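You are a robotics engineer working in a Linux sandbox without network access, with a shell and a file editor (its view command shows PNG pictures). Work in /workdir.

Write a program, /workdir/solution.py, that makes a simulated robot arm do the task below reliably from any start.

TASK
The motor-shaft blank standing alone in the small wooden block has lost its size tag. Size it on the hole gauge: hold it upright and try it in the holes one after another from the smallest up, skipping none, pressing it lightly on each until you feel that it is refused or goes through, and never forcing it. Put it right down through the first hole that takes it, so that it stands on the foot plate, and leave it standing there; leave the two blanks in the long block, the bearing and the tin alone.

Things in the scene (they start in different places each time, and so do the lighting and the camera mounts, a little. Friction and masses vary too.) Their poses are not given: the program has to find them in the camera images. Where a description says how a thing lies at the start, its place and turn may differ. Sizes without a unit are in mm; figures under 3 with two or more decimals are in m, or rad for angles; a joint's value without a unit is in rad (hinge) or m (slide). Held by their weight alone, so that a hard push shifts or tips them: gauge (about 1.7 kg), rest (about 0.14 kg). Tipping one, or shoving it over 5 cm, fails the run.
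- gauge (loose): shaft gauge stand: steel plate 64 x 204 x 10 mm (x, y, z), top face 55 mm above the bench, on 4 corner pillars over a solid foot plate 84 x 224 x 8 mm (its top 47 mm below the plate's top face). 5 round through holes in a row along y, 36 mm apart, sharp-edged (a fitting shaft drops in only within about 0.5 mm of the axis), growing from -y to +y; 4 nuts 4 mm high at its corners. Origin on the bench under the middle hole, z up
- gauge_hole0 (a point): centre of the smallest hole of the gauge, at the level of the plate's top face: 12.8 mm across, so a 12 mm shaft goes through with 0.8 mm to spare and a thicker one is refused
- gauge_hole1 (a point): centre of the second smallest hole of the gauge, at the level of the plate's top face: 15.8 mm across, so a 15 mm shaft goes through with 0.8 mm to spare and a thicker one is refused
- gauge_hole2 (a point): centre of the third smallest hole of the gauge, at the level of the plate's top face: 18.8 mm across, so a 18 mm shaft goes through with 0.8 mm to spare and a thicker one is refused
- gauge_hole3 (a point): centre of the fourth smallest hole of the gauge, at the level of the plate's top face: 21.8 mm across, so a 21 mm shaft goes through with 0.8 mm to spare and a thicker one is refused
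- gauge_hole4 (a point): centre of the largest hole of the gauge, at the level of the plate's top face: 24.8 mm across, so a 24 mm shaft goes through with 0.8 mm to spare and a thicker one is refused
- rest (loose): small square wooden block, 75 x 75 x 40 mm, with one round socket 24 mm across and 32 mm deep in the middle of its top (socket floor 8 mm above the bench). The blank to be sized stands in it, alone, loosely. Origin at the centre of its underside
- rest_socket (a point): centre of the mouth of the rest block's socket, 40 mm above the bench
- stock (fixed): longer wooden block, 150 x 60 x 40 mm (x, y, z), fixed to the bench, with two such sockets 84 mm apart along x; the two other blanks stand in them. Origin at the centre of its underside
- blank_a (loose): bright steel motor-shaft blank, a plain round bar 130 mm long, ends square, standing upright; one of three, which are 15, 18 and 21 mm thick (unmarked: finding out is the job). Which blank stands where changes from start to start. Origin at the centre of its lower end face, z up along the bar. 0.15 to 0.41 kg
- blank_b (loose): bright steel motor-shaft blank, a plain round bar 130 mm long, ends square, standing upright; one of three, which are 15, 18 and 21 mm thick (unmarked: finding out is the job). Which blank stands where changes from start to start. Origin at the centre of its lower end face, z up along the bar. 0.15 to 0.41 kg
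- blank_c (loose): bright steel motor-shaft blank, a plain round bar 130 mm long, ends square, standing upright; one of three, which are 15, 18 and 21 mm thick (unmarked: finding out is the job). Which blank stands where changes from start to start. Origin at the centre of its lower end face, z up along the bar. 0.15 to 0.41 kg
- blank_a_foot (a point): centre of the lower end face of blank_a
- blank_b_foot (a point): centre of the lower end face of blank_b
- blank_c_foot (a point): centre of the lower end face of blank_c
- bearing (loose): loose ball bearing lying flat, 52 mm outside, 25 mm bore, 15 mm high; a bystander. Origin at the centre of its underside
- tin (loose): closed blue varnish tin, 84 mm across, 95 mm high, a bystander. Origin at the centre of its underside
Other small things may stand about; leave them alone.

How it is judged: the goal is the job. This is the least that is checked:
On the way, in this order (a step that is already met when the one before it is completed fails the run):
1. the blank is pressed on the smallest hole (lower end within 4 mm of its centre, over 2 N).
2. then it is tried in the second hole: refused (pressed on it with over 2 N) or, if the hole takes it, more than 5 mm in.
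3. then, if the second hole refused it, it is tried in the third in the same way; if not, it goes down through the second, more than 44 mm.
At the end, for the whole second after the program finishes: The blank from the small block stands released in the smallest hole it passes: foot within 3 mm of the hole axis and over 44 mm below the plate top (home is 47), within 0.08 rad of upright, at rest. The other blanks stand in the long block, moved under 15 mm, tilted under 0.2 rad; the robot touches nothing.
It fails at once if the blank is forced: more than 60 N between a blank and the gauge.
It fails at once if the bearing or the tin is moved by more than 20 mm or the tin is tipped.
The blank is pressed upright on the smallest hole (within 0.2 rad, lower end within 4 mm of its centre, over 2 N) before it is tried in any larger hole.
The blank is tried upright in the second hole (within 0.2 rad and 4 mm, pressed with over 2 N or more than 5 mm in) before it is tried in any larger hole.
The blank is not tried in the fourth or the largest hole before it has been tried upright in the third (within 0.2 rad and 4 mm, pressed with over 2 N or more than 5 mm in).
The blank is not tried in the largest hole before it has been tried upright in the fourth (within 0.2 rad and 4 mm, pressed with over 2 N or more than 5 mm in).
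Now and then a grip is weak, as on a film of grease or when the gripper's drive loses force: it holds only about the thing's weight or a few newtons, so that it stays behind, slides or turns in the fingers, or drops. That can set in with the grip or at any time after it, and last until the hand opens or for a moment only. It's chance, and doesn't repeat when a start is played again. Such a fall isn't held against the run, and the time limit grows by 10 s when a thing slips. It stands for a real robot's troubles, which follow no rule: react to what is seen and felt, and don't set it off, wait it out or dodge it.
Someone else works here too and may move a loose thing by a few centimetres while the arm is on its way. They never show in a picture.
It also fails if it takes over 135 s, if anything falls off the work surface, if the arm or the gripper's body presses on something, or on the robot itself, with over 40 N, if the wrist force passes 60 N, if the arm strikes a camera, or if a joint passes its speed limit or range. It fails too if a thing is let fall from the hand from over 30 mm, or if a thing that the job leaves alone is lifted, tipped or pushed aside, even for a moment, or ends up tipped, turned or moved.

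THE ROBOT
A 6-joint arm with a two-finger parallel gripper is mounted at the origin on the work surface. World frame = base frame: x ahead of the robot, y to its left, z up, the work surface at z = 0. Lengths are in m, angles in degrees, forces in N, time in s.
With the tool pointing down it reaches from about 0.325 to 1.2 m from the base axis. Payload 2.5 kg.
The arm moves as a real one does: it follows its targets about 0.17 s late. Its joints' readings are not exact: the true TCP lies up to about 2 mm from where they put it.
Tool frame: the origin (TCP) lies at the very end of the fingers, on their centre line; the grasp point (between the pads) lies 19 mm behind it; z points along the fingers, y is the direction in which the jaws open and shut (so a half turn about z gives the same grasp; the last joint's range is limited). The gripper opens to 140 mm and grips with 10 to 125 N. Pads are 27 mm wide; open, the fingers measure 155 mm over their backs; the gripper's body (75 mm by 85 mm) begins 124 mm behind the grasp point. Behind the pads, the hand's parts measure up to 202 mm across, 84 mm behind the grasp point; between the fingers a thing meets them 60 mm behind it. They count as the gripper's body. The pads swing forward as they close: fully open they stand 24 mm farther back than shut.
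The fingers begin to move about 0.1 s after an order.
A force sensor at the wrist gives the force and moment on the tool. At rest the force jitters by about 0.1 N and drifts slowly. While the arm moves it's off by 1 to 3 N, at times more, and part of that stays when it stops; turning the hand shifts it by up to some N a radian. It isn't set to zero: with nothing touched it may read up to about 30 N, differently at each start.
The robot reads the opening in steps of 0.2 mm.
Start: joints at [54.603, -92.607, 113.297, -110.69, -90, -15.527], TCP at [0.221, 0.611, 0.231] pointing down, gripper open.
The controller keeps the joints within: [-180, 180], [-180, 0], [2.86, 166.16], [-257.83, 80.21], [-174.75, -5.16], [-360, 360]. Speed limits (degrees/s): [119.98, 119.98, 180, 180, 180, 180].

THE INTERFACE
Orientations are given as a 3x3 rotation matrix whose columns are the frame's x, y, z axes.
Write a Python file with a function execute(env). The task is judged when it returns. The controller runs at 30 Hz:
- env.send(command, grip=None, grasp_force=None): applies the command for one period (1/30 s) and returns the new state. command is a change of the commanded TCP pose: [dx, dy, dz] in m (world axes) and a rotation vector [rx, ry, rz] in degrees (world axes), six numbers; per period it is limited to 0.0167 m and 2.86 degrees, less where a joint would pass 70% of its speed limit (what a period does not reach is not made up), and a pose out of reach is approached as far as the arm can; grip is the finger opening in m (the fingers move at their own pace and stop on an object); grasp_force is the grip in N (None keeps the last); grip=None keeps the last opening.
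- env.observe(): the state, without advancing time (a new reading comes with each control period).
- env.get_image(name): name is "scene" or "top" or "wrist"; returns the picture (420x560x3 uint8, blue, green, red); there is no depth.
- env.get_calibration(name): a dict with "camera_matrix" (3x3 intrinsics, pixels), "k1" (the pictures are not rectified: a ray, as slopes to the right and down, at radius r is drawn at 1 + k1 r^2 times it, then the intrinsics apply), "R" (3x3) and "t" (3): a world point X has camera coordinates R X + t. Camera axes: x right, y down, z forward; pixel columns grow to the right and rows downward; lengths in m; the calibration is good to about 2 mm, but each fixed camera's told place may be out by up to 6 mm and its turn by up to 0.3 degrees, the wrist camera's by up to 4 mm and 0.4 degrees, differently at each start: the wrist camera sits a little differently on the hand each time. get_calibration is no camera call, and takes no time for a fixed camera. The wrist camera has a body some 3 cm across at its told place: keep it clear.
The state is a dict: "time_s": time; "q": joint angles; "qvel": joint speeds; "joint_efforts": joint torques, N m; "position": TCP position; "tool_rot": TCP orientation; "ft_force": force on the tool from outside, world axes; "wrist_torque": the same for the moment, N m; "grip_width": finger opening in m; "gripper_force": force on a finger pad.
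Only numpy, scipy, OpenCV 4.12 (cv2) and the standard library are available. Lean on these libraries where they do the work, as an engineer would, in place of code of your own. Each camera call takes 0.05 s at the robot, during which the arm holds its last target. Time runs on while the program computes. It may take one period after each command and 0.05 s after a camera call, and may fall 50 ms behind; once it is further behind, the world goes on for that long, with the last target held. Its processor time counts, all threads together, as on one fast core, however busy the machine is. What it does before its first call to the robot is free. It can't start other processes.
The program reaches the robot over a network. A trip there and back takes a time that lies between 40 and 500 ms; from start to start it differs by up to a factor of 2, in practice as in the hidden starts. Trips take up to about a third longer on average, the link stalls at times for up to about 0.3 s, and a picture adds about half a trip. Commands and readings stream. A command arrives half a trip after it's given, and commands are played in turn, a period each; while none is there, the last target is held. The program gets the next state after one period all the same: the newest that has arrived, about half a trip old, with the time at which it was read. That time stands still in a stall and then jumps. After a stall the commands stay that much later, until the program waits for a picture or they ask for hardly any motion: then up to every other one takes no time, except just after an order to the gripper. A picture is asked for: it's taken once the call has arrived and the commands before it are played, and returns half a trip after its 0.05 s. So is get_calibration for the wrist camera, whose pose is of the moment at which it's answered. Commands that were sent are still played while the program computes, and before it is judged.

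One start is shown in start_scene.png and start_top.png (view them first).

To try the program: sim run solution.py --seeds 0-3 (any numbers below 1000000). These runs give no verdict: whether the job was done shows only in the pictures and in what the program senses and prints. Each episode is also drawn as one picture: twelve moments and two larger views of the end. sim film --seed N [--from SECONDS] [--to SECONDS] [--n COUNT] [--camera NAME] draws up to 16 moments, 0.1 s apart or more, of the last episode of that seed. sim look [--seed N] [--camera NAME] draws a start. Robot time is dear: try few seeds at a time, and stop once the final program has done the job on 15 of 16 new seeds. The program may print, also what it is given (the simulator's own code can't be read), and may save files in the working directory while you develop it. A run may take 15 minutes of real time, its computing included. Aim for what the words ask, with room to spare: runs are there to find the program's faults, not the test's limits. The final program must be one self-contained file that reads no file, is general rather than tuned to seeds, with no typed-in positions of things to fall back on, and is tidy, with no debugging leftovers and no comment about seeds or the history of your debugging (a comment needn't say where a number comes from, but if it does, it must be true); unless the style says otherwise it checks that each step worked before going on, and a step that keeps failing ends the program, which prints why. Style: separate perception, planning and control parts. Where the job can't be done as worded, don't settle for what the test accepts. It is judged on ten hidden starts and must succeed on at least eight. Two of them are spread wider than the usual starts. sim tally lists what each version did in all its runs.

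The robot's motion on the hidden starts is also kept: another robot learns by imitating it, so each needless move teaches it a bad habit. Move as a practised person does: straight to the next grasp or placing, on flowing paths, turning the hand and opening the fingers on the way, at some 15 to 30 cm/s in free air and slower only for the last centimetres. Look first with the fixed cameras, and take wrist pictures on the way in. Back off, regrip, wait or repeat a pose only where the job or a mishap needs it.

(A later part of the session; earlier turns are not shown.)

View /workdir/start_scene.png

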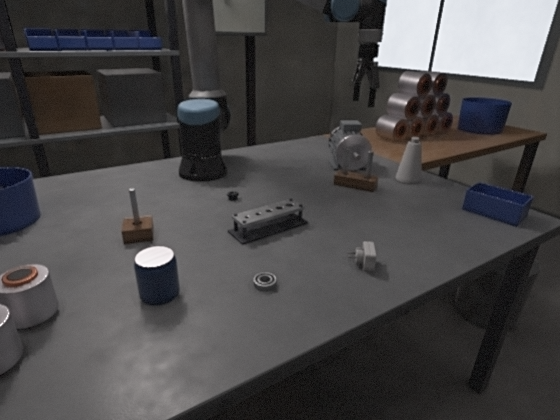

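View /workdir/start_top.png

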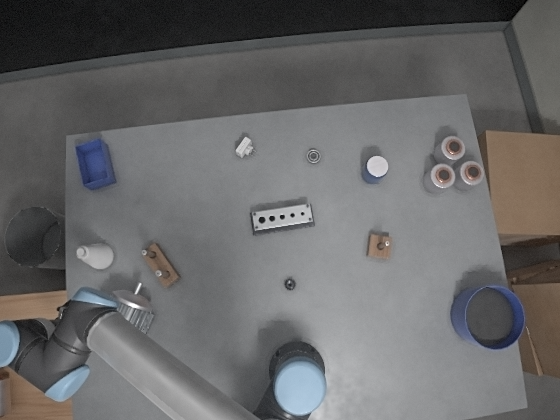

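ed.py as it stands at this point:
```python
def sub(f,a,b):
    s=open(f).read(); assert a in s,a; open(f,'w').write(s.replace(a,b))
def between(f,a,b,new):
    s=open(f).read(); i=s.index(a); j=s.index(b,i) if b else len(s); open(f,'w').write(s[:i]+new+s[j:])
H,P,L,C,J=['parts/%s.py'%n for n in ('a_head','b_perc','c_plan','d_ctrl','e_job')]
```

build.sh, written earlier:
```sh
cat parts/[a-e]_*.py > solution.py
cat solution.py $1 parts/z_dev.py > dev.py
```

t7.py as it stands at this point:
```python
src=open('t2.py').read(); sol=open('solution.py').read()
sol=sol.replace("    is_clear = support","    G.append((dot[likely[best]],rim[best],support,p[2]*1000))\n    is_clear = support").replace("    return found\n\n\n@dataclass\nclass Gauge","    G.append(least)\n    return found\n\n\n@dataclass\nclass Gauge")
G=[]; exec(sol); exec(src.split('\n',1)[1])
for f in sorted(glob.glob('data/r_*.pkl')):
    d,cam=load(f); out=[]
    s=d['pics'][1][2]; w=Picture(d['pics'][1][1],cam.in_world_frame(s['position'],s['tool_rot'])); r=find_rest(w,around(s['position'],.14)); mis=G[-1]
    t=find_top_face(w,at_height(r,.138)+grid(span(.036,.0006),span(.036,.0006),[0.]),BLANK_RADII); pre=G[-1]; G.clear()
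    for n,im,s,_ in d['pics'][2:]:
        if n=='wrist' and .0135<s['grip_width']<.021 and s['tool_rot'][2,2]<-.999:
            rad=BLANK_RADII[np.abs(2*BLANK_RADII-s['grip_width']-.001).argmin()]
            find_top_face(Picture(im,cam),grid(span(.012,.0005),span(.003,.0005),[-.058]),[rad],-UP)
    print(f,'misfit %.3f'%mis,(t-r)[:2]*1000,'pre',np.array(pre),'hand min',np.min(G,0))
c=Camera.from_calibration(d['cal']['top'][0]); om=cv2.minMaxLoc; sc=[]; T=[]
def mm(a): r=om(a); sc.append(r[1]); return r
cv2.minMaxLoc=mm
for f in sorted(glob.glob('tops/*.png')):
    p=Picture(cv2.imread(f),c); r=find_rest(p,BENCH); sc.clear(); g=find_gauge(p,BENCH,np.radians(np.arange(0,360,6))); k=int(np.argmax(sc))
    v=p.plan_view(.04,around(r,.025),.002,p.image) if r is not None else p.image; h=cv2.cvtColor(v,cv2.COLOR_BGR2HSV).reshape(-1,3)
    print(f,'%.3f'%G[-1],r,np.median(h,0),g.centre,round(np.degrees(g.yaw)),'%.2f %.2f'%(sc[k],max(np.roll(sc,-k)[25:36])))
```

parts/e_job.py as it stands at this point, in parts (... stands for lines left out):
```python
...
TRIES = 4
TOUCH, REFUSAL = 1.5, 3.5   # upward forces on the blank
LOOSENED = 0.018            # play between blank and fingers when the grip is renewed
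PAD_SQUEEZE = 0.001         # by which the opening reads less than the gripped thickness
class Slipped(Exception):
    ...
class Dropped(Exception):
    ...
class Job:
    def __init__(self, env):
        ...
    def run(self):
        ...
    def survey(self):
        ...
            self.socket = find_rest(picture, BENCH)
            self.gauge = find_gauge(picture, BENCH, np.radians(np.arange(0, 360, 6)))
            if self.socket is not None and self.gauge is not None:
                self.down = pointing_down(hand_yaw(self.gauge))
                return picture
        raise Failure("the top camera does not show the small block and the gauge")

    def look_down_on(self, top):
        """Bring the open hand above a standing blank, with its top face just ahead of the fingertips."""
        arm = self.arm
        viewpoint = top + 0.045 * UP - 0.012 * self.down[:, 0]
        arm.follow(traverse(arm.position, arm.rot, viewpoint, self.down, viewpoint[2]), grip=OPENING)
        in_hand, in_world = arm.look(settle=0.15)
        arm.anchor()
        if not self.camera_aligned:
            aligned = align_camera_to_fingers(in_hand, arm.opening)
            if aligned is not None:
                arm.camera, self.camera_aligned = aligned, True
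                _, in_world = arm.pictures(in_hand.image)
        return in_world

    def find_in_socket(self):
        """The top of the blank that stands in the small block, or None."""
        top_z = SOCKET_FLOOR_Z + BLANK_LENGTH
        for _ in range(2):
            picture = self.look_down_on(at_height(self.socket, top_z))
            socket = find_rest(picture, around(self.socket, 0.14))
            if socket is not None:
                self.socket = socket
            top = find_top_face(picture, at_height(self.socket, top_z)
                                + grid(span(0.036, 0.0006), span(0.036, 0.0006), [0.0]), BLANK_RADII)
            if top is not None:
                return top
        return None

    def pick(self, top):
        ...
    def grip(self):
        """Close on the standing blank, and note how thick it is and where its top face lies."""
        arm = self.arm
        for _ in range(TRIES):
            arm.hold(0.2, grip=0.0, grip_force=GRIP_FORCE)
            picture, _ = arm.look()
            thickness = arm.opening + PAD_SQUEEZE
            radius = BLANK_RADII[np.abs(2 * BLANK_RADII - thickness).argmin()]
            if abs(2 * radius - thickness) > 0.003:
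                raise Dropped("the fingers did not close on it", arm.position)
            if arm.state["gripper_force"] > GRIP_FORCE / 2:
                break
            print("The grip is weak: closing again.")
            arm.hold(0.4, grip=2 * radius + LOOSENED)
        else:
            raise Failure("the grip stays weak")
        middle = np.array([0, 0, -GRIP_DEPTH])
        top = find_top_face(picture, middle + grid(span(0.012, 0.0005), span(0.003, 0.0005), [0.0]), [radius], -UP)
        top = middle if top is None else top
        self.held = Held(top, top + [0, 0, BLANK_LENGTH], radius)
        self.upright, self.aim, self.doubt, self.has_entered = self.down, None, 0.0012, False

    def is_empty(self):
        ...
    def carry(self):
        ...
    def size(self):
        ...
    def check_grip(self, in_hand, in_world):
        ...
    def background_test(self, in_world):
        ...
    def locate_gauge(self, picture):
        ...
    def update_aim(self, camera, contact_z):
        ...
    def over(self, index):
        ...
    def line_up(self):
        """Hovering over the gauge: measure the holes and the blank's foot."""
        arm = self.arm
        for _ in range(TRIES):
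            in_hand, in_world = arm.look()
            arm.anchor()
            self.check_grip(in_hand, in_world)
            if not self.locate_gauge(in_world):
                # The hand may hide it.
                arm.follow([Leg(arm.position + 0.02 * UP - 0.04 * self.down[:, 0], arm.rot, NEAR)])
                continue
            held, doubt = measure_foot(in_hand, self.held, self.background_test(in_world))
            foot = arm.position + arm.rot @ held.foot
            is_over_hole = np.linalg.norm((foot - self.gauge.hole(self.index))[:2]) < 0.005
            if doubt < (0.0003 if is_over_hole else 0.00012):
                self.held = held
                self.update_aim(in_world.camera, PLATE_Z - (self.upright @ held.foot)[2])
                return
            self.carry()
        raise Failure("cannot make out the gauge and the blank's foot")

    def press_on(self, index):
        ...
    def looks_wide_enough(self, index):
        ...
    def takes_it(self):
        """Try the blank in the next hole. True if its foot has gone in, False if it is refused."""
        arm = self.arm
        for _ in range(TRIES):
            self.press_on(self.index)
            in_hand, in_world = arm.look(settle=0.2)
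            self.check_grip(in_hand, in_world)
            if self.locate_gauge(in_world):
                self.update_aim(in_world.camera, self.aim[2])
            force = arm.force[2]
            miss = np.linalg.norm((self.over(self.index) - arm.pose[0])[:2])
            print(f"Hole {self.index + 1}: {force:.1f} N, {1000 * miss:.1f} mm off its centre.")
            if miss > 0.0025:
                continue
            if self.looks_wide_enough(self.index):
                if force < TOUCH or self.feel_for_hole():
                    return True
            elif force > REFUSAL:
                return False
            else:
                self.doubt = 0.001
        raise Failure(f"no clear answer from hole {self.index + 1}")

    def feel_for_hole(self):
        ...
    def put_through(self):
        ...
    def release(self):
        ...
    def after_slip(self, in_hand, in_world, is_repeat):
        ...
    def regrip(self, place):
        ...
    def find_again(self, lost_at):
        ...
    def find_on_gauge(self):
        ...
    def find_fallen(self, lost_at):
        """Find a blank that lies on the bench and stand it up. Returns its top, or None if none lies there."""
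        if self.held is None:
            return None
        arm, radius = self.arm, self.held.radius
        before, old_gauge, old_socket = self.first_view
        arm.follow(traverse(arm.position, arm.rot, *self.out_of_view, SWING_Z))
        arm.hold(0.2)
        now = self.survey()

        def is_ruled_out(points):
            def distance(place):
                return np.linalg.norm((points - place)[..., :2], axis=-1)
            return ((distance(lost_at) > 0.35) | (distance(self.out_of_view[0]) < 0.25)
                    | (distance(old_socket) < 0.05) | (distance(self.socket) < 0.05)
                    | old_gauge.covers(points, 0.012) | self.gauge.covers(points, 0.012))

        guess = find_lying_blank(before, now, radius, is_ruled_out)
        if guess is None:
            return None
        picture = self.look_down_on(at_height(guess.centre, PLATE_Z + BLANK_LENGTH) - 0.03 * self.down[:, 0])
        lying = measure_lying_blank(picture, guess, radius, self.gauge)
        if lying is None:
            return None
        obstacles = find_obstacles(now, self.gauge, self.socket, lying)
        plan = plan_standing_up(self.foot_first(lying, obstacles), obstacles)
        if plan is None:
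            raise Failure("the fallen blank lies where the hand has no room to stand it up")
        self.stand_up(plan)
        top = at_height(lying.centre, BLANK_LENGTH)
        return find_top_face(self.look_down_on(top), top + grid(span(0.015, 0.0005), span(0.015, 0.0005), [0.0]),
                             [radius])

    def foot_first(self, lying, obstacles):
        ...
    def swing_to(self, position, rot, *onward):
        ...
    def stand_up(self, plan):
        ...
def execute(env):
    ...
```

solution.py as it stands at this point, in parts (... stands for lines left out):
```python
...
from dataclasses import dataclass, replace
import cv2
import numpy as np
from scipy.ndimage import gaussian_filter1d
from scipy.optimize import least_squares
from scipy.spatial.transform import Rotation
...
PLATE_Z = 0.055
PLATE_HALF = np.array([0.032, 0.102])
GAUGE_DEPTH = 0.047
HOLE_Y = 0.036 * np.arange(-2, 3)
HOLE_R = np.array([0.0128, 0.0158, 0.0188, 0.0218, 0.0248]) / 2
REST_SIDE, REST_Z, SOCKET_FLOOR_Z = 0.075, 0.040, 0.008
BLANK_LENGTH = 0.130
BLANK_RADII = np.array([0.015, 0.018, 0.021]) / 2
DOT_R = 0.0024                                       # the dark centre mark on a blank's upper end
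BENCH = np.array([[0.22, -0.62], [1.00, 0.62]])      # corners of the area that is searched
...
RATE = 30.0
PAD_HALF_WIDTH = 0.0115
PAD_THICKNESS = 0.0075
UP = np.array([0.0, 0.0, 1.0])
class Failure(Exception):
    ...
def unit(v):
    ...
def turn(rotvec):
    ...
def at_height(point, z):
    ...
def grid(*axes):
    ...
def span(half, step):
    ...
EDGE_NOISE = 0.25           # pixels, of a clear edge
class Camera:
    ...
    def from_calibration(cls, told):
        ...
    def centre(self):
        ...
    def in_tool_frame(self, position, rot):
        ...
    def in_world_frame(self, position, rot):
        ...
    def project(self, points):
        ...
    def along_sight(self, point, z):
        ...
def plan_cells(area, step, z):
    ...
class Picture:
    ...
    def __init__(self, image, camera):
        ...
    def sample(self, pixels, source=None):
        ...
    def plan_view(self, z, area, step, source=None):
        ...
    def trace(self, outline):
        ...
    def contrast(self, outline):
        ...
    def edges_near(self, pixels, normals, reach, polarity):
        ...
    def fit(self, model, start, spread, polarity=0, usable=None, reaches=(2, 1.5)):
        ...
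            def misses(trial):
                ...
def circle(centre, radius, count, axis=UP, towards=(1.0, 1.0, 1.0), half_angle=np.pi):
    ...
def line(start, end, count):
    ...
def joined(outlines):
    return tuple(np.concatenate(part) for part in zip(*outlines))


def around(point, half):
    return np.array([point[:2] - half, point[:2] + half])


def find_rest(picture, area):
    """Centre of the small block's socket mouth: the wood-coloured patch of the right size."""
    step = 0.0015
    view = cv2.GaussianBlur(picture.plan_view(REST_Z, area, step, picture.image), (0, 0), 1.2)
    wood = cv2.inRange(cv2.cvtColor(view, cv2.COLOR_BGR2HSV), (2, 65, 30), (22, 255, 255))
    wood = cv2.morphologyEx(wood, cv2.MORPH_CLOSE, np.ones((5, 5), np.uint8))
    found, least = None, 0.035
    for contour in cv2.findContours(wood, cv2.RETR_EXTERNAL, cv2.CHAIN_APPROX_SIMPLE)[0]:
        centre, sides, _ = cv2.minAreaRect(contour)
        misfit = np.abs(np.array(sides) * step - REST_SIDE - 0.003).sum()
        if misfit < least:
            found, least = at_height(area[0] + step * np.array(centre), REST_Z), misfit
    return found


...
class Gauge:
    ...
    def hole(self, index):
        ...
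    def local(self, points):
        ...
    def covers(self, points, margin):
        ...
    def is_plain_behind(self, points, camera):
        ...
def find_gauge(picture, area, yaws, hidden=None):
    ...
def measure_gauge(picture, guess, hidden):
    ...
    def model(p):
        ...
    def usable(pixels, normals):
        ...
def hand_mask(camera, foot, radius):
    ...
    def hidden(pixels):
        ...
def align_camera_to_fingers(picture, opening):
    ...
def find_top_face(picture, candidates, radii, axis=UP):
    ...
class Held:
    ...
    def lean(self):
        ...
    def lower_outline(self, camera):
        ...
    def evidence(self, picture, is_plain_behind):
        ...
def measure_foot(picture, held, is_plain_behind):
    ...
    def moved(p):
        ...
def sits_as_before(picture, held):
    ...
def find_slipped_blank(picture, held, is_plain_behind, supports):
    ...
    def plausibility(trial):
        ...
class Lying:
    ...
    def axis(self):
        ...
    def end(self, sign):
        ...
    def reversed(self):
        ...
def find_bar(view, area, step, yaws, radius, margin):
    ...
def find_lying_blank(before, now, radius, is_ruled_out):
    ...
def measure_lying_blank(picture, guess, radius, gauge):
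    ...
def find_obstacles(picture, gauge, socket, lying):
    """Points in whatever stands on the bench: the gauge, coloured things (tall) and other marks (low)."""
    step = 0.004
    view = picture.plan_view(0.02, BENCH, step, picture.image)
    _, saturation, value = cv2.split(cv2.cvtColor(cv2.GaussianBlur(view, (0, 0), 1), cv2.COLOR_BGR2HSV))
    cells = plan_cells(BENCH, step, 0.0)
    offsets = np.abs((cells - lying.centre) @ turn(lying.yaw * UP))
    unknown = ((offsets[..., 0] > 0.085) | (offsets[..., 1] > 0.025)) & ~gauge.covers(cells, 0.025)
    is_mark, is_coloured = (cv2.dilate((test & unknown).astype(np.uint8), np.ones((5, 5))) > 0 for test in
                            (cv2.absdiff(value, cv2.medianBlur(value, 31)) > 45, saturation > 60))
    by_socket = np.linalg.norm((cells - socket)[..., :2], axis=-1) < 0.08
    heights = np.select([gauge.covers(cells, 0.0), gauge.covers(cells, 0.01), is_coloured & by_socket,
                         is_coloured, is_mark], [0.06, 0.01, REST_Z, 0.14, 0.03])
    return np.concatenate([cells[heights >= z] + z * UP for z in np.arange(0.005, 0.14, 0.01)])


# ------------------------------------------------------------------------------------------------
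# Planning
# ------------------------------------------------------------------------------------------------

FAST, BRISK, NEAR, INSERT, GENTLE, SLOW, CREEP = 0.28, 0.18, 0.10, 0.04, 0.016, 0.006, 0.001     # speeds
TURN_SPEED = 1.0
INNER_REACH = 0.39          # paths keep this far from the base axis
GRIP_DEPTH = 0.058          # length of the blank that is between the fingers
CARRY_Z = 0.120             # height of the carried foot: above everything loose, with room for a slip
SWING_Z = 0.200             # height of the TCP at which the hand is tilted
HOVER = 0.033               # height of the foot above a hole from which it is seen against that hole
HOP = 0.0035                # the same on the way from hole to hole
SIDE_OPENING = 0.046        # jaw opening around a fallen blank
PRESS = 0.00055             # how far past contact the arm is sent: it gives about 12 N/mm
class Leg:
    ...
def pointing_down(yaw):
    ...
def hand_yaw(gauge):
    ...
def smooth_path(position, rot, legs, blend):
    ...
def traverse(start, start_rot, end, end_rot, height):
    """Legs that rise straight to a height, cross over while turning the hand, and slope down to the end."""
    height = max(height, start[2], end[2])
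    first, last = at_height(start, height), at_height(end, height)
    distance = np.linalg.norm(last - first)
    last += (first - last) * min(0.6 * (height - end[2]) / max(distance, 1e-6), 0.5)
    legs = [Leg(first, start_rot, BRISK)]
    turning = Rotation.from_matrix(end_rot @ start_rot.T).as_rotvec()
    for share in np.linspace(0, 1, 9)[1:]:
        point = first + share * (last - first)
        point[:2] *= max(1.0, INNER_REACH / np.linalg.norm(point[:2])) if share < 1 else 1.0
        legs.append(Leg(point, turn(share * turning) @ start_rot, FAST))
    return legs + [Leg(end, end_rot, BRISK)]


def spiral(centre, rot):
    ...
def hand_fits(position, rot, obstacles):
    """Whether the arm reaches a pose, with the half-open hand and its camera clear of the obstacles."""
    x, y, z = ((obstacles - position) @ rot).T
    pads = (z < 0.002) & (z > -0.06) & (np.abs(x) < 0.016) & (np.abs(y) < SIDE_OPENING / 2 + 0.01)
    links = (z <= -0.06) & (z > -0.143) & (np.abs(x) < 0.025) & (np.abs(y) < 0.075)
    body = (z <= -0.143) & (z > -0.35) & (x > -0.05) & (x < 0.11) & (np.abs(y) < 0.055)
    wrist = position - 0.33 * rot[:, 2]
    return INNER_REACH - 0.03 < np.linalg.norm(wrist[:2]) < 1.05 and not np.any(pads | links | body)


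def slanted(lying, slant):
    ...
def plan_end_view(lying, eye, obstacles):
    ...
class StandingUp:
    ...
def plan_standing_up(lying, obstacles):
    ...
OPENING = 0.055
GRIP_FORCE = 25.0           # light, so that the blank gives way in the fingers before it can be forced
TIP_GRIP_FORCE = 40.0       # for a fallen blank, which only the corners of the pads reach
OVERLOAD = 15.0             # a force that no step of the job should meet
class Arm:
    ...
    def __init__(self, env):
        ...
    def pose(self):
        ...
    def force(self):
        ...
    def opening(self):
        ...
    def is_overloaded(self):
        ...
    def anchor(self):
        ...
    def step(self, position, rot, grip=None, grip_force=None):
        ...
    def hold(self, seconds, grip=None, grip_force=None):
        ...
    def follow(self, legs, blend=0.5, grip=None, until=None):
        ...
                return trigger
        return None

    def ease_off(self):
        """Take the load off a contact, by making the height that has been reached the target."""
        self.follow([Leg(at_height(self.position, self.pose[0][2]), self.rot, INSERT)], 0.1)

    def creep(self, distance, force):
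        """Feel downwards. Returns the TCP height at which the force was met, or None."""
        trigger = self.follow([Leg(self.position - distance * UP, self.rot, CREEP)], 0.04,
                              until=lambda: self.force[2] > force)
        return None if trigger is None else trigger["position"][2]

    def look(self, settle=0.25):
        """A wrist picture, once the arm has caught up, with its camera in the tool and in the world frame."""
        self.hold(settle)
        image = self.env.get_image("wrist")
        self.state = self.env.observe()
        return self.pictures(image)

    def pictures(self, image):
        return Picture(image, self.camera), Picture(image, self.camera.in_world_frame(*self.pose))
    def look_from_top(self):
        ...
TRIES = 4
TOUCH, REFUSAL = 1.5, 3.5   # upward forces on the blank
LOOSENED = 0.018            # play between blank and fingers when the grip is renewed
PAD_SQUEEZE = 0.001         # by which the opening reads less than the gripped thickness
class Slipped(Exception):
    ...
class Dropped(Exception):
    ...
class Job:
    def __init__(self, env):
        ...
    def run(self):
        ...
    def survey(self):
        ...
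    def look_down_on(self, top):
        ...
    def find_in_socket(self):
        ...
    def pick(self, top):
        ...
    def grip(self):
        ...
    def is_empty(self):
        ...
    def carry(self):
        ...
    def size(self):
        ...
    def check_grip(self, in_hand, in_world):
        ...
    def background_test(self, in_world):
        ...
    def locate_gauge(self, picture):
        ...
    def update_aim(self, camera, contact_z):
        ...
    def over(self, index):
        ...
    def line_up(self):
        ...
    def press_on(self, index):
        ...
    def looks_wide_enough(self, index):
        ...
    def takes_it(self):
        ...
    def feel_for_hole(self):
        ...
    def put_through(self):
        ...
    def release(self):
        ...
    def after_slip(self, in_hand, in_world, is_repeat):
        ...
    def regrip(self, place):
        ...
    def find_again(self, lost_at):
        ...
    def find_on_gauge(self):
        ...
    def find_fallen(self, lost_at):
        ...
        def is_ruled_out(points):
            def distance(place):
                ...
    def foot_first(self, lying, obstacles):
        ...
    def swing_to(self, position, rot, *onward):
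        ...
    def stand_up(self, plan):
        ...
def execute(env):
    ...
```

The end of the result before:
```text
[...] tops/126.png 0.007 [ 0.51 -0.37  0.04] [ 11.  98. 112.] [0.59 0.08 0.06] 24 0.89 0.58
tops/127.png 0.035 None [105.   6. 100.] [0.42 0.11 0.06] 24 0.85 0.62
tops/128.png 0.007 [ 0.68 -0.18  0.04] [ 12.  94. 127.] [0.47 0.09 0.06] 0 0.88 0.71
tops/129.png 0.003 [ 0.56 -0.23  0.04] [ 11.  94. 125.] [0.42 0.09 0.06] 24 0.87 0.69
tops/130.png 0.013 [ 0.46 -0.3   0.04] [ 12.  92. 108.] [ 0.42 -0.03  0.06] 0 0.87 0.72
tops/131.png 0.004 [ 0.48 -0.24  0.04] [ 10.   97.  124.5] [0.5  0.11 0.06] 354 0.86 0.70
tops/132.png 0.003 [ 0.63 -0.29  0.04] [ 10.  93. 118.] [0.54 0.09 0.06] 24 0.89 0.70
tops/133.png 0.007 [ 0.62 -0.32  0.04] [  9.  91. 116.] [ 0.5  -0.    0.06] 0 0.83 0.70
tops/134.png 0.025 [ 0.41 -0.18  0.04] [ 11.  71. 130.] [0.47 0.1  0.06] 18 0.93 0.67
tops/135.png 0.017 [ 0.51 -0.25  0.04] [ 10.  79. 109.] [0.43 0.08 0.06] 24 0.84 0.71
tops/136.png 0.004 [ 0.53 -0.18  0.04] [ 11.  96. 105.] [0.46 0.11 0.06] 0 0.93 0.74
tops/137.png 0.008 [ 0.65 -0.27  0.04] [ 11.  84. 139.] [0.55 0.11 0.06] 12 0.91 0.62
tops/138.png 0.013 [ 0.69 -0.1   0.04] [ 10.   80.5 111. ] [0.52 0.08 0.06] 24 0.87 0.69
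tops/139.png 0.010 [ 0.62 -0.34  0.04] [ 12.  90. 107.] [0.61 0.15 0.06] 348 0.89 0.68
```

```bash
cd /workdir; python3 - <<'E'
from ed import *
between(P,'def find_rest','@dataclass\nclass Gauge','''def redness(picture, z, area, step):
    """Plan view of how much redder (or, if negative, bluer) things are than the bench."""
    blue, _, red = cv2.split(cv2.GaussianBlur(picture.plan_view(z, area, step, picture.image), (0, 0), 1.2) + 5.0)
    tint = (red - blue) / (red + blue)
    return tint - np.median(tint)


def find_rest(picture, area):
    """Centre of the small block's socket mouth: the wood-coloured square of the right size, or None."""
    step = 0.0015
    wood = (redness(picture, REST_Z, area, step) > 0.085).astype(np.uint8)
    wood = cv2.morphologyEx(wood, cv2.MORPH_OPEN, np.ones((3, 3), np.uint8))
    found, least = None, 0.035
    for contour in cv2.findContours(wood, cv2.RETR_EXTERNAL, cv2.CHAIN_APPROX_SIMPLE)[0]:
        centre, sides, _ = cv2.minAreaRect(contour)
        misfit = np.abs(np.array(sides) * step - REST_SIDE - 0.005).sum()
        if misfit < least:
            found, least = at_height(area[0] + step * np.array(centre), REST_Z), misfit
    return found


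''')
between(P,'    view = picture.plan_view(0.02, BENCH','    cells = plan_cells(BENCH, step, 0.0)','''    grey = cv2.GaussianBlur(picture.plan_view(0.02, BENCH, step), (0, 0), 1).astype(np.uint8)
''')
sub(P,'(cv2.absdiff(value, cv2.medianBlur(value, 31)) > 45, saturation > 60))','(cv2.absdiff(grey, cv2.medianBlur(grey, 31)) > 45,\n                             np.abs(redness(picture, 0.02, BENCH, step)) > 0.1))')
between(J,'    def look_down_on','        arm.anchor()','''    def look_down_on(self, top, distance=0.045):
        """Bring the open hand above a standing blank, its top face ahead of the fingertips, and take a picture."""
        arm = self.arm
        viewpoint = top + distance * UP - 0.5 * (distance - 0.02) * self.down[:, 0]
        arm.follow(traverse(arm.position, arm.rot, viewpoint, self.down, viewpoint[2]), grip=OPENING)
        in_hand, in_world = arm.look()
''')
sub(J,'''        for _ in range(2):
            picture = self.look_down_on(at_height(self.socket, top_z))''','''        for distance in (0.045, 0.10):
            picture = self.look_down_on(at_height(self.socket, top_z), distance)''')
sub(J,'''self.look_down_on(at_height(guess.centre, PLATE_Z + BLANK_LENGTH) - 0.03 * self.down[:, 0])''','''self.look_down_on(at_height(guess.centre, BLANK_LENGTH), 0.10)''')
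sub(J,'''            in_hand, in_world = arm.look()
            arm.anchor()
            self.check_grip''','''            in_hand, in_world = arm.look(settle=0.35)
            arm.anchor()
            self.check_grip''')
sub(J,'''                    return True
            elif''','''                    return True
                self.carry()
                self.line_up()
            elif''')
sub(J,'None, 0.0012, False','None, 0.001, False')
E
sh build.sh; python3 t7.py | cut -c1-75 | awk '{print $1,$2,$3,$4,$5,$6}' | column -c 200; cat parts/e_job.py
```

```text
# ------------------------------------------------------------------------------------------------
# The job
# ------------------------------------------------------------------------------------------------

TRIES = 4
TOUCH, REFUSAL = 1.5, 3.5   # upward forces on the blank
LOOSENED = 0.018            # play between blank and fingers when the grip is renewed
PAD_SQUEEZE = 0.001         # by which the opening reads less than the gripped thickness


class Slipped(Exception):
    """The blank has moved between the fingers. Arguments: the picture in the tool and in the world frame."""


class Dropped(Exception):
    """The blank is no longer between the fingers. Arguments: why, and where the hand was."""


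class Job:
    def __init__(self, env):
        self.arm = Arm(env)
        self.index = 0              # the hole that is to be tried next
        self.out_of_view = self.arm.pose    # from which the arm hides nothing from the top camera
        self.first_view = None      # the first top picture, with the gauge and the socket as it shows them
        self.gauge = None
        self.socket = None
        self.down = None            # hand orientation for grasping
        self.held = None
        self.upright = None         # hand orientation in which the held blank is upright
        self.aim = None             # TCP position that puts its foot on the middle hole
        self.doubt = 0.0            # about the height of aim
        self.has_entered = False    # whether the foot is in a hole
        self.camera_aligned = False

    def run(self):
        self.first_view = self.survey(), self.gauge, self.socket
        lost_at = None
        for _ in range(TRIES):
            try:
                top = self.find_in_socket() if lost_at is None else self.find_again(lost_at)
                if top is None:
                    raise Failure("cannot find the blank")
                self.pick(top)
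                self.size()
                self.release()
                print(f"Done: the blank stands in the {2000 * HOLE_R[self.index]:.1f} mm hole.")
                return
            except Dropped as mishap:
                reason, lost_at = mishap.args
                print(f"Lost the blank: {reason}.")
        raise Failure("the blank keeps getting away")

    # Finding and picking

    def survey(self):
        """Find the small block and the gauge with the top camera, and return its picture."""
        for _ in range(TRIES):
            picture = self.arm.look_from_top()
            self.socket = find_rest(picture, BENCH)
            self.gauge = find_gauge(picture, BENCH, np.radians(np.arange(0, 360, 6)))
            if self.socket is not None and self.gauge is not None:
                self.down = pointing_down(hand_yaw(self.gauge))
                return picture
        raise Failure("the top camera does not show the small block and the gauge")

    def look_down_on(self, top, distance=0.045):
        """Bring the open hand above a standing blank, its top face ahead of the fingertips, and take a picture."""
        arm = self.arm
        viewpoint = top + distance * UP - 0.5 * (distance - 0.02) * self.down[:, 0]
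        arm.follow(traverse(arm.position, arm.rot, viewpoint, self.down, viewpoint[2]), grip=OPENING)
        in_hand, in_world = arm.look()
        arm.anchor()
        if not self.camera_aligned:
            aligned = align_camera_to_fingers(in_hand, arm.opening)
            if aligned is not None:
                arm.camera, self.camera_aligned = aligned, True
                _, in_world = arm.pictures(in_hand.image)
        return in_world

    def find_in_socket(self):
        """The top of the blank that stands in the small block, or None."""
        top_z = SOCKET_FLOOR_Z + BLANK_LENGTH
        for distance in (0.045, 0.10):
            picture = self.look_down_on(at_height(self.socket, top_z), distance)
            socket = find_rest(picture, around(self.socket, 0.14))
            if socket is not None:
                self.socket = socket
            top = find_top_face(picture, at_height(self.socket, top_z)
                                + grid(span(0.036, 0.0006), span(0.036, 0.0006), [0.0]), BLANK_RADII)
            if top is not None:
                return top
        return None

    def pick(self, top):
        """Grip the standing blank from above and bring it over the gauge."""
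        arm = self.arm
        legs = [Leg(top + 0.015 * UP, self.down, BRISK), Leg(top - (GRIP_DEPTH - 0.01) * UP, self.down, BRISK),
                Leg(top - GRIP_DEPTH * UP, self.down, NEAR)]
        if arm.follow(legs, 0.4, until=arm.is_overloaded) is not None:
            arm.follow(legs[:1], 0.1)
            raise Dropped("the fingers ran into something on the way down", top)
        self.grip()
        self.carry()

    def grip(self):
        """Close on the standing blank, and note how thick it is and where its top face lies."""
        arm = self.arm
        for _ in range(TRIES):
            arm.hold(0.2, grip=0.0, grip_force=GRIP_FORCE)
            picture, _ = arm.look()
            thickness = arm.opening + PAD_SQUEEZE
            radius = BLANK_RADII[np.abs(2 * BLANK_RADII - thickness).argmin()]
            if abs(2 * radius - thickness) > 0.003:
                raise Dropped("the fingers did not close on it", arm.position)
            if arm.state["gripper_force"] > GRIP_FORCE / 2:
                break
            print("The grip is weak: closing again.")
            arm.hold(0.4, grip=2 * radius + LOOSENED)
        else:
            raise Failure("the grip stays weak")
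        middle = np.array([0, 0, -GRIP_DEPTH])
        top = find_top_face(picture, middle + grid(span(0.012, 0.0005), span(0.003, 0.0005), [0.0]), [radius], -UP)
        top = middle if top is None else top
        self.held = Held(top, top + [0, 0, BLANK_LENGTH], radius)
        self.upright, self.aim, self.doubt, self.has_entered = self.down, None, 0.001, False

    def is_empty(self):
        return self.arm.opening < 0.005

    def carry(self):
        """Lift the blank clear and hover over the next hole."""
        arm = self.arm
        reach = self.upright @ self.held.foot
        hover = at_height(self.gauge.hole(self.index), PLATE_Z + HOVER) - reach
        is_far = np.linalg.norm((hover - arm.position)[:2]) > 0.08
        height = CARRY_Z - reach[2] if is_far else hover[2]
        lost = arm.follow(traverse(arm.position, arm.rot, hover, self.upright, height), until=self.is_empty)
        if lost is not None:
            raise Dropped("it slid out of the fingers", lost["position"])

    # Sizing

    def size(self):
        """Try the holes in turn, and put the blank down through the first that takes it."""
        for slips in range(2 * TRIES):
            try:
                if not self.has_entered:
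                    self.line_up()
                    while not self.takes_it():
                        self.index += 1
                self.put_through()
                return
            except Slipped as slip:
                self.after_slip(*slip.args, is_repeat=slips % 2 == 1)
        raise Failure("the blank keeps slipping")

    def check_grip(self, in_hand, in_world):
        if self.is_empty():
            raise Dropped("it slid out of the fingers", self.arm.position)
        if not sits_as_before(in_hand, self.held):
            raise Slipped(in_hand, in_world)

    def background_test(self, in_world):
        """A test for the points of the tool frame that the picture shows against a plain part of the gauge."""
        position, rot = self.arm.pose
        return lambda points: self.gauge.is_plain_behind(position + points @ rot.T, in_world.camera)

    def locate_gauge(self, picture):
        """Measure the gauge, and search for it if it is not where it was last seen."""
        hidden = hand_mask(self.arm.camera, self.held.foot, self.held.radius)
        gauge = measure_gauge(picture, self.gauge, hidden) if self.aim is not None else None
        if gauge is None:
            guess = find_gauge(picture, around(self.gauge.centre, 0.19), self.gauge.yaw + span(0.5, 0.05), hidden)
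            gauge = guess and measure_gauge(picture, guess, hidden)
        if gauge is not None:
            self.gauge = gauge
        return gauge is not None

    def update_aim(self, camera, contact_z):
        """Work out aim from the gauge and the foot as one picture shows them."""
        position, rot = self.arm.pose
        foot = camera.along_sight(position + rot @ self.held.foot, self.gauge.centre[2] + position[2] - contact_z)
        reach = self.upright @ rot.T @ (foot - position)
        self.aim = at_height(self.gauge.centre - reach, contact_z)

    def over(self, index):
        """TCP position that puts the foot on a hole."""
        return self.aim + self.gauge.hole(index) - self.gauge.centre

    def line_up(self):
        """Hovering over the gauge: measure the holes and the blank's foot."""
        arm = self.arm
        for _ in range(TRIES):
            in_hand, in_world = arm.look(settle=0.35)
            arm.anchor()
            self.check_grip(in_hand, in_world)
            if not self.locate_gauge(in_world):
                # The hand may hide it.
                arm.follow([Leg(arm.position + 0.02 * UP - 0.04 * self.down[:, 0], arm.rot, NEAR)])
                continue
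            held, doubt = measure_foot(in_hand, self.held, self.background_test(in_world))
            foot = arm.position + arm.rot @ held.foot
            is_over_hole = np.linalg.norm((foot - self.gauge.hole(self.index))[:2]) < 0.005
            if doubt < (0.0003 if is_over_hole else 0.00012):
                self.held = held
                self.update_aim(in_world.camera, PLATE_Z - (self.upright @ held.foot)[2])
                return
            self.carry()
        raise Failure("cannot make out the gauge and the blank's foot")

    def press_on(self, index):
        """Go over to a hole and press lightly; while the plate's height is in doubt, feel for it."""
        arm, target = self.arm, self.over(index)
        legs = [Leg(target + (self.doubt + HOP) * UP, self.upright, NEAR),
                Leg(target + (self.doubt + 0.001) * UP, self.upright, GENTLE),
                Leg(target + (self.doubt or -PRESS) * UP, self.upright, SLOW)]
        if arm.position[2] < target[2] + HOP:
            legs.insert(0, Leg(at_height(arm.position, legs[0].position[2]), arm.rot, GENTLE))
        if arm.follow(legs, 0.25, until=arm.is_overloaded) is not None:
            arm.ease_off()
        elif self.doubt:
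            contact_z = arm.creep(2 * self.doubt + 0.002, TOUCH)
            if contact_z is not None:
                self.aim[2], self.doubt = contact_z, 0.0

    def looks_wide_enough(self, index):
        """Whether the jaw opening says that the hole should take the blank; a check on what is felt."""
        return bool(HOLE_R[index] > self.held.radius)

    def takes_it(self):
        """Try the blank in the next hole. True if its foot has gone in, False if it is refused."""
        arm = self.arm
        for _ in range(TRIES):
            self.press_on(self.index)
            in_hand, in_world = arm.look(settle=0.2)
            self.check_grip(in_hand, in_world)
            if self.locate_gauge(in_world):
                self.update_aim(in_world.camera, self.aim[2])
            force = arm.force[2]
            miss = np.linalg.norm((self.over(self.index) - arm.pose[0])[:2])
            print(f"Hole {self.index + 1}: {force:.1f} N, {1000 * miss:.1f} mm off its centre.")
            if miss > 0.0025:
                continue
            if self.looks_wide_enough(self.index):
                if force < TOUCH or self.feel_for_hole():
                    return True
                self.carry()
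                self.line_up()
            elif force > REFUSAL:
                return False
            else:
                self.doubt = 0.001
        raise Failure(f"no clear answer from hole {self.index + 1}")

    def feel_for_hole(self):
        """The blank has caught on the rim: slide it around until it drops in."""
        arm = self.arm
        dropped = arm.follow(spiral(arm.position, self.upright), 0.1, until=lambda: arm.force[2] < TOUCH)
        if dropped is None:
            return False
        arm.follow([Leg(at_height(dropped["position"], arm.position[2]), self.upright, SLOW)], 0.1)
        self.check_grip(*arm.look())
        return arm.force[2] < TOUCH

    def put_through(self):
        """Lower the blank through the hole until it stands on the foot plate."""
        arm = self.arm
        floor_z = self.aim[2] - GAUGE_DEPTH
        for _ in range(TRIES):
            stop_z = min(floor_z + (self.doubt or -PRESS / 2), arm.position[2])
            heights = np.clip([arm.position[2] - 0.002, stop_z + 0.002, stop_z], stop_z, arm.position[2])
            legs = [Leg(at_height(arm.position, z), self.upright, speed)
                    for z, speed in zip(heights, (SLOW, INSERT, SLOW))]
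            stuck = arm.follow(legs, 0.25, until=lambda: np.linalg.norm(arm.force) > 8)
            if stuck is None or stuck["position"][2] < floor_z + 0.002:
                if self.doubt:
                    arm.creep(2 * self.doubt, TOUCH)
                return
            arm.follow([Leg(stuck["position"] + 0.001 * UP, self.upright, NEAR)], 0.1)
            self.check_grip(*arm.look())
        raise Failure("the blank jams in the hole")

    def release(self):
        """Let go, rise clear, and see that the blank stands at the bottom of its hole."""
        arm = self.arm
        top = at_height(arm.position + self.upright @ self.held.foot, PLATE_Z - GAUGE_DEPTH + BLANK_LENGTH)
        arm.hold(0.2)
        arm.hold(0.3, grip=OPENING)
        arm.follow([Leg(at_height(arm.position, top[2] + 0.04), arm.rot, BRISK)], 0.4)
        _, picture = arm.look(settle=0.15)
        arm.anchor()
        if find_top_face(picture, top + grid(span(0.005, 0.0005), span(0.005, 0.0005), [0.0]),
                         [self.held.radius]) is None:
            raise Dropped("it does not stand in the hole", arm.position)

    # Mishaps

    def after_slip(self, in_hand, in_world, is_repeat):
        """Go on with the blank as it now sits; renew the grip if that is poor or keeps giving way."""
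        arm = self.arm
        position, rot = arm.pose
        is_touching = arm.force[2] > TOUCH
        self.locate_gauge(in_world)
        plate = (position[2] + (rot[:, 0] * self.held.foot[0])[2] - PLATE_Z) / -rot[2, 2]
        supports = [plate, plate + GAUGE_DEPTH] if is_touching else []
        held = find_slipped_blank(in_hand, self.held, self.background_test(in_world), supports)
        if held is None:
            raise Failure("cannot see how the blank sits in the fingers")
        print(f"The blank slipped by {1000 * (held.top[2] - self.held.top[2]):.0f} mm "
              f"and turned by {np.degrees(held.lean - self.held.lean):.0f} degrees.")
        arm.ease_off()
        self.held, self.doubt = held, 0.004
        foot = position + rot @ held.foot
        height = foot[2] - PLATE_Z
        at_its_hole = self.looks_wide_enough(self.index) and \
            np.linalg.norm((foot - self.gauge.hole(self.index))[:2]) < 0.005
        self.has_entered = at_its_hole and (height < -0.006 or height < 0.004 and not is_touching)
        if self.has_entered:
            self.aim = at_height(position, position[2] - height)
            return
        self.upright = self.down @ turn([0, -held.lean, 0]) if abs(held.lean) > 0.02 else self.down
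        self.aim = None
        if height < 0.004:
            self.regrip(at_height(foot, PLATE_Z))
        elif is_repeat or not 0.03 < -held.top[2] < 0.07:
            self.regrip(self.gauge.hole(self.index - self.looks_wide_enough(self.index)))
        self.carry()

    def regrip(self, place):
        """Stand the blank upright on the plate, loosen the fingers, and grip it anew."""
        arm = self.arm
        place = at_height(place, PLATE_Z)
        reach = self.upright @ self.held.foot
        height = np.clip((arm.position + arm.rot @ self.held.foot - place)[2], 0, 0.004)
        arm.follow([Leg(place + height * UP - reach, self.upright, INSERT)], 0.3)
        arm.creep(height + 0.002, TOUCH)
        arm.hold(0.4, grip=2 * self.held.radius + LOOSENED)
        arm.follow([Leg(place + (BLANK_LENGTH - GRIP_DEPTH) * UP, self.down, NEAR)], 0.3)
        self.grip()

    def find_again(self, lost_at):
        """The top of the lost blank, standing where it slipped out or stood up after a fall, or None."""
        self.arm.hold(0.3, grip=OPENING)
        searches = [lambda: self.find_fallen(lost_at)]
        for search, place in ((self.find_on_gauge, self.gauge.hole(self.index)), (self.find_in_socket, self.socket)):
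            is_near = np.linalg.norm((lost_at - place)[:2]) < 0.05
            searches.insert(0 if is_near else len(searches), search)
        return next((top for top in (search() for search in searches) if top is not None), None)

    def find_on_gauge(self):
        """The top of a blank that stands in a hole or on the plate, or None."""
        on_plate = at_height(self.gauge.hole(self.index), PLATE_Z + BLANK_LENGTH)
        picture = self.look_down_on(on_plate)
        near_axis = grid(span(0.004, 0.0005), span(0.004, 0.0005), [BLANK_LENGTH - GAUGE_DEPTH])
        top = find_top_face(picture, np.concatenate([self.gauge.hole(index) + near_axis
                                                     for index in range(len(HOLE_R))]), BLANK_RADII)
        if top is None:
            top = find_top_face(picture, on_plate + grid(span(0.04, 0.0006), span(0.04, 0.0006), [0.0]), BLANK_RADII)
        return top

    def find_fallen(self, lost_at):
        """Find a blank that lies on the bench and stand it up. Returns its top, or None if none lies there."""
        if self.held is None:
            return None
        arm, radius = self.arm, self.held.radius
        before, old_gauge, old_socket = self.first_view
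        arm.follow(traverse(arm.position, arm.rot, *self.out_of_view, SWING_Z))
        arm.hold(0.2)
        now = self.survey()

        def is_ruled_out(points):
            def distance(place):
                return np.linalg.norm((points - place)[..., :2], axis=-1)
            return ((distance(lost_at) > 0.35) | (distance(self.out_of_view[0]) < 0.25)
                    | (distance(old_socket) < 0.05) | (distance(self.socket) < 0.05)
                    | old_gauge.covers(points, 0.012) | self.gauge.covers(points, 0.012))

        guess = find_lying_blank(before, now, radius, is_ruled_out)
        if guess is None:
            return None
        picture = self.look_down_on(at_height(guess.centre, BLANK_LENGTH), 0.10)
        lying = measure_lying_blank(picture, guess, radius, self.gauge)
        if lying is None:
            return None
        obstacles = find_obstacles(now, self.gauge, self.socket, lying)
        plan = plan_standing_up(self.foot_first(lying, obstacles), obstacles)
        if plan is None:
            raise Failure("the fallen blank lies where the hand has no room to stand it up")
        self.stand_up(plan)
        top = at_height(lying.centre, BLANK_LENGTH)
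        return find_top_face(self.look_down_on(top), top + grid(span(0.015, 0.0005), span(0.015, 0.0005), [0.0]),
                             [radius])

    def foot_first(self, lying, obstacles):
        """Look at one end of the fallen blank, and return the blank with its axis pointing to the unmarked end."""
        for way in sorted((lying, lying.reversed()), key=lambda way: -way.axis @ self.down[:, 0]):
            view = plan_end_view(way, self.arm.camera.centre, obstacles)
            if view is not None:
                self.swing_to(*view)
                places = way.end(-1) + grid(span(0.008, 0.0005), span(0.008, 0.0005), [0.0])
                is_marked = find_top_face(self.arm.look()[1], places, [self.held.radius], -way.axis) is not None
                return way if is_marked else way.reversed()
        raise Failure("neither end of the fallen blank can be seen")

    def swing_to(self, position, rot, *onward):
        """Go to a pose with the hand aslant, turning it well above the bench."""
        arm = self.arm
        is_big_turn = Rotation.from_matrix(rot @ arm.rot.T).magnitude() > 0.5
        height = max(SWING_Z if is_big_turn else position[2], arm.position[2])
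        arm.follow([Leg(at_height(arm.position, height), arm.rot, BRISK), Leg(at_height(position, height), rot, FAST),
                    Leg(position, rot, BRISK), *onward], grip=SIDE_OPENING)

    def stand_up(self, plan):
        arm = self.arm
        self.swing_to(plan.take + 0.03 * UP, plan.take_rot, Leg(plan.take, plan.take_rot, INSERT))
        arm.hold(0.5, grip=0.0, grip_force=TIP_GRIP_FORCE)
        arm.follow([Leg(at_height(plan.take, SWING_Z), plan.take_rot, BRISK),
                    Leg(at_height(plan.put, SWING_Z), plan.put_rot, BRISK),
                    Leg(plan.put + 0.005 * UP, plan.put_rot, NEAR)], until=self.is_empty)
        arm.hold(1.0)
        if self.is_empty():
            arm.follow([Leg(at_height(arm.position, SWING_Z), arm.rot, BRISK)])
            raise Dropped("it got away while being stood up", arm.position)
        arm.anchor()
        if arm.creep(0.014, TOUCH) is None:
            raise Failure("the blank does not reach the bench")
        arm.ease_off()
        arm.hold(0.4, grip=SIDE_OPENING)
        clear = arm.position - 0.06 * arm.rot[:, 2]
        arm.follow([Leg(clear, arm.rot, NEAR), Leg(at_height(clear, SWING_Z), arm.rot, BRISK)], 0.4)


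def execute(env):
    try:
        Job(env).run()
    except Failure as reason:
        print(f"Stopped: {reason}.")
bash: column: command not found
```

```bash
cd /workdir; python3 - <<'E'
from ed import *
sub(J,'''        is_far = np.linalg.norm((hover - arm.position)[:2]) > 0.08
        height = CARRY_Z - reach[2] if is_far else hover[2]
''','''        is_over_plate = (arm.position + reach)[2] > PLATE_Z - 0.005
        height = hover[2] if is_over_plate else CARRY_Z - reach[2]
''')
sub(L,'''        point[:2] *= max(1.0, INNER_REACH / np.linalg.norm(point[:2])) if share < 1 else 1.0
''','''        point[:2] *= max(1.0, least_reach / np.linalg.norm(point[:2]))
''')
sub(L,'    legs = [Leg(first, start_rot, BRISK)]\n','    least_reach = min(INNER_REACH, np.linalg.norm(first[:2]), np.linalg.norm(last[:2]))\n    legs = [Leg(first, start_rot, BRISK)]\n')
sub(L,'INNER_REACH = 0.39          # paths keep this far from the base axis','INNER_REACH = 0.36          # the wrist keeps this far from the base axis')
sub(L,'INNER_REACH - 0.03 <','INNER_REACH <')
between(C,'    def creep','    def look(self','''    def creep(self, distance, force):
        """Feel downwards. Returns the TCP height at which the force was met, or None."""
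        def is_met():
            # Readings come late, and those from the faster move before are noisy.
            return self.force[2] > force and np.abs(self.state["qvel"]).max() < 1.0

        trigger = self.follow([Leg(self.position - distance * UP, self.rot, CREEP)], 0.04, until=is_met)
        return None if trigger is None else trigger["position"][2]

''')
sub(J,'''            if miss > 0.0025:
                continue
''','''            if miss > 0.0025 or force < TOUCH and arm.pose[0][2] > self.aim[2] - PRESS / 2:
                continue
''')
between(J,'    def run(self)','    # Finding and picking','''    def run(self):
        picture = self.survey()
        self.first_view = picture, self.gauge, self.socket
        lost_at = None
        for _ in range(TRIES):
            try:
                top = self.find_in_socket() if lost_at is None else self.find_again(lost_at)
                if top is None:
                    raise Failure("cannot find the blank")
                if not self.is_home(top):
                    self.pick(top)
                    self.size()
                    self.release()
                print(f"Done: the blank stands in the {2000 * HOLE_R[self.index]:.1f} mm hole.")
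                return
            except Dropped as mishap:
                reason, lost_at = mishap.args
                print(f"Lost the blank: {reason}.")
        raise Failure("the blank keeps getting away")

    def is_home(self, top):
        """Whether a blank with its top there has gone down through the hole whose turn it is."""
        home = self.gauge.hole(self.index) + (BLANK_LENGTH - GAUGE_DEPTH) * UP
        return np.linalg.norm(top - home) < 0.006

''')
sub(J,'''        at_its_hole = self.looks_wide_enough(self.index) and \\
            np.linalg.norm((foot - self.gauge.hole(self.index))[:2]) < 0.005
        self.has_entered = at_its_hole and (height < -0.006 or height < 0.004 and not is_touching)
''','''        takes_it = self.looks_wide_enough(self.index)
        is_at_hole = across(foot, self.gauge.hole(self.index)) < 0.005
        self.has_entered = takes_it and is_at_hole and height < (-0.006 if is_touching else 0.004)
''')
sub(J,'self.gauge.hole(self.index - self.looks_wide_enough(self.index))','self.gauge.hole(self.index - 1 if takes_it else self.index)')
s=open(J).read().replace('        takes_it = self','        fits = self').replace('= takes_it and','= fits and').replace('if takes_it else','if fits else');open(J,'w').write(s)
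sub(J,'return bool(HOLE_R[index] > self.held.radius)','return HOLE_R[index] > self.held.radius')
sub(H,'def grid(','''def across(a, b):
    """Horizontal distance between points."""
    return np.linalg.norm((a - b)[..., :2], axis=-1)


def grid(''')
sub(J,'np.linalg.norm((foot - self.gauge.hole(self.index))[:2])','across(foot, self.gauge.hole(self.index))')
sub(J,'np.linalg.norm((self.over(self.index) - arm.pose[0])[:2])','across(self.over(self.index), arm.pose[0])')
sub(J,'''            is_near = np.linalg.norm((lost_at - place)[:2]) < 0.05
            searches.insert(0 if is_near else len(searches), search)''','''            searches.insert(0 if across(lost_at, place) < 0.05 else len(searches), search)''')
between(J,'            def distance(place)','                    | old_gauge','''            return ((across(points, lost_at) > 0.35) | (across(points, self.out_of_view[0]) < 0.25)
                    | (across(points, old_socket) < 0.05) | (across(points, self.socket) < 0.05)
''')
sub(P,'np.linalg.norm((cells - socket)[..., :2], axis=-1)','across(cells, socket)')
sub('parts/y_fault.py',"'hop':","'none':False,'descend':j.aim is not None and position[2]<j.aim[2]+.03,'hop':")
s=open('parts/y_fault.py').read()
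s+='''
if len(_l[0].split())==3 and _when=='none':
    _sv=Job.survey
    def _survey(self):
        p=_sv(self); a=np.radians(_dur); self.socket=self.socket+_gap*np.array([np.cos(a),np.sin(a),0]); return p
    Job.survey=_survey
'''
open('parts/y_fault.py','w').write(s)
E
sh build.sh parts/y_fault.py; python3 t7.py | cut -c1-50 | paste - - -;  printf 'descend 0.5 3\ncarry 0.5 12\nnone 40 40\ncarry 0.5 12\n' > faults.txt; for s in 17 7 116 18; do sim run dev.py --seeds $s | grep -v '^1 run'; done
```

```text
data/r_003150.pkl misfit 0.003 [-2.06 -1.21] pre [	data/r_006915.pkl misfit 0.007 [-0.83  1.34] pre [	data/r_008507.pkl misfit 0.006 [-0.72  0.44] pre [
data/r_011778.pkl misfit 0.002 [-1.7   1.08] pre [	data/r_012364.pkl misfit 0.006 [-0.33 -0.5 ] pre [	data/r_013505.pkl misfit 0.004 [ 0.27 -0.  ] pre [
data/r_014421.pkl misfit 0.003 [-2.75  0.32] pre [	data/r_014499.pkl misfit 0.005 [-3.03  0.71] pre [	data/r_017510.pkl misfit 0.007 [-2.86 -0.15] pre [
data/r_020478.pkl misfit 0.006 [-1.2 -0.3] pre [30	data/r_021058.pkl misfit 0.006 [-0.68 -0.59] pre [	data/r_024086.pkl misfit 0.004 [-2.12 -0.47] pre [
data/r_025128.pkl misfit 0.004 [-2.22 -0.66] pre [	data/r_030217.pkl misfit 0.006 [-0.89  0.14] pre [	data/r_035939.pkl misfit 0.006 [-0.27 -0.06] pre [
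tops/100.png 0.006 [ 0.48 -0.22  0.04] [ 10.  69. 	tops/101.png 0.008 [ 0.43 -0.31  0.04] [ 11.   88.	tops/102.png 0.007 [ 0.33 -0.3   0.04] [ 12.  88. 
tops/103.png 0.004 [ 0.38 -0.35  0.04] [ 12.  91. 	tops/104.png 0.004 [ 0.47 -0.2   0.04] [ 10.  89. 	tops/105.png 0.013 [ 0.38 -0.28  0.04] [ 12.  86. 
tops/106.png 0.008 [ 0.67 -0.22  0.04] [ 12.  96. 	tops/107.png 0.007 [ 0.47 -0.29  0.04] [ 11.   92.	tops/108.png 0.003 [ 0.36 -0.31  0.04] [ 12.   76.
tops/109.png 0.002 [ 0.44 -0.25  0.04] [  9.   70.	tops/110.png 0.004 [ 0.57 -0.12  0.04] [ 11.  74. 	tops/111.png 0.009 [ 0.46 -0.21  0.04] [ 12.  89. 
tops/112.png 0.015 [ 0.67 -0.28  0.04] [ 12.  98. 	tops/113.png 0.005 [ 0.6  -0.31  0.04] [ 11.  74. 	tops/114.png 0.013 [ 0.59 -0.34  0.04] [ 12.  87. 
tops/115.png 0.010 [ 0.55 -0.38  0.04] [ 11.  93. 	tops/116.png 0.008 [ 0.54 -0.36  0.04] [ 11.  63. 	tops/117.png 0.006 [ 0.5  -0.34  0.04] [ 11.  82. 
tops/118.png 0.013 [ 0.43 -0.39  0.04] [ 11. 100. 	tops/119.png 0.014 [ 0.52 -0.3   0.04] [ 11.  82. 	tops/120.png 0.006 [ 0.64 -0.21  0.04] [ 11.  80. 
tops/121.png 0.005 [ 0.54 -0.14  0.04] [ 11.  82. 	tops/122.png 0.001 [ 0.42 -0.27  0.04] [ 11.  69. 	tops/123.png 0.007 [ 0.46 -0.31  0.04] [ 11.  85. 
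tops/124.png 0.012 [ 0.58 -0.14  0.04] [ 11.  77. 	tops/125.png 0.004 [ 0.61 -0.21  0.04] [ 11.  73. 	tops/126.png 0.013 [ 0.51 -0.37  0.04] [ 11.  98. 
tops/127.png 0.003 [ 0.59 -0.22  0.04] [ 10.  68. 	tops/128.png 0.010 [ 0.68 -0.18  0.04] [ 12.  94. 	tops/129.png 0.010 [ 0.56 -0.23  0.04] [ 11.  95. 
tops/130.png 0.008 [ 0.46 -0.3   0.04] [ 12.  92. 	tops/131.png 0.007 [ 0.48 -0.24  0.04] [ 10.   97.	tops/132.png 0.011 [ 0.63 -0.29  0.04] [ 10.  93. 
tops/133.png 0.010 [ 0.62 -0.32  0.04] [  9.  91. 	tops/134.png 0.003 [ 0.41 -0.18  0.04] [ 11.  71. 	tops/135.png 0.007 [ 0.51 -0.25  0.04] [ 10.  79. 
tops/136.png 0.004 [ 0.53 -0.18  0.04] [ 11.  96. 	tops/137.png 0.014 [ 0.65 -0.27  0.04] [ 11.   84.	tops/138.png 0.005 [ 0.69 -0.1   0.04] [ 10.  80. 
tops/139.png 0.005 [ 0.62 -0.34  0.04] [ 12.  90. 		
seed 17: stopped at 13.17 s: the force at the wrist passed 60 N (13.17 s, 0.67 s of it while the program computed)
  peaks (forces smoothed over 0.04 s; joint_speed as a share of its limit): {'wrist_N': 60.49, 'joint_speed': 0.4}
  printed:
    FAULT descend 0.5 3
    fault at 12.5417
    r_016940
seed 17 drawn, picture: /workdir/pics/film_30_17.png
seed 7: stopped at 79.37 s: the arm or the gripper's body pressed on something with over 40 N (79.37 s, 2.42 s of it while the program computed)
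  peaks (forces smoothed over 0.04 s; joint_speed as a share of its limit): {'wrist_N': 46.66, 'joint_speed': 0.61}
  printed:
    FAULT carry 0.5 12
    fault at 9.3333
    Lost the blank: it slid out of the fingers.
    Lost the blank: it slid out of the fingers.
    Lost the blank: it got away while being stood up.
    r_035939
seed 7 drawn, picture: /workdir/pics/film_31_7.png
seed 116: ran (27.56 s, 0.69 s of it while the program computed)
  peaks (forces smoothed over 0.04 s; joint_speed as a share of its limit): {'wrist_N': 5.72, 'joint_speed': 0.37}
  printed:
    FAULT none 40 40
    The blank slipped by 3 mm and turned by 0 degrees.
    Hole 1: 6.5 N, 1.0 mm off its centre.
    Hole 2: 0.1 N, 0.2 mm off its centre.
    Done: the blank stands in the 15.8 mm hole.
    r_022251
seed 116 drawn, picture: /workdir/pics/film_32_116.png
seed 18: ran (24.21 s, 1.14 s of it while the program computed)
  peaks (forces smoothed over 0.04 s; joint_speed as a share of its limit): {'wrist_N': 4.16, 'joint_speed': 0.36}; upsets: ['gauge was moved 35 mm at 10.3 s']
  printed:
    FAULT carry 0.5 12
    fault at 9.225
    Lost the blank: it slid out of the fingers.
    Stopped: the fallen blank lies where the hand has no room to stand it up.
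    r_007142
seed 18 drawn, picture: /workdir/pics/film_33_18.png
```

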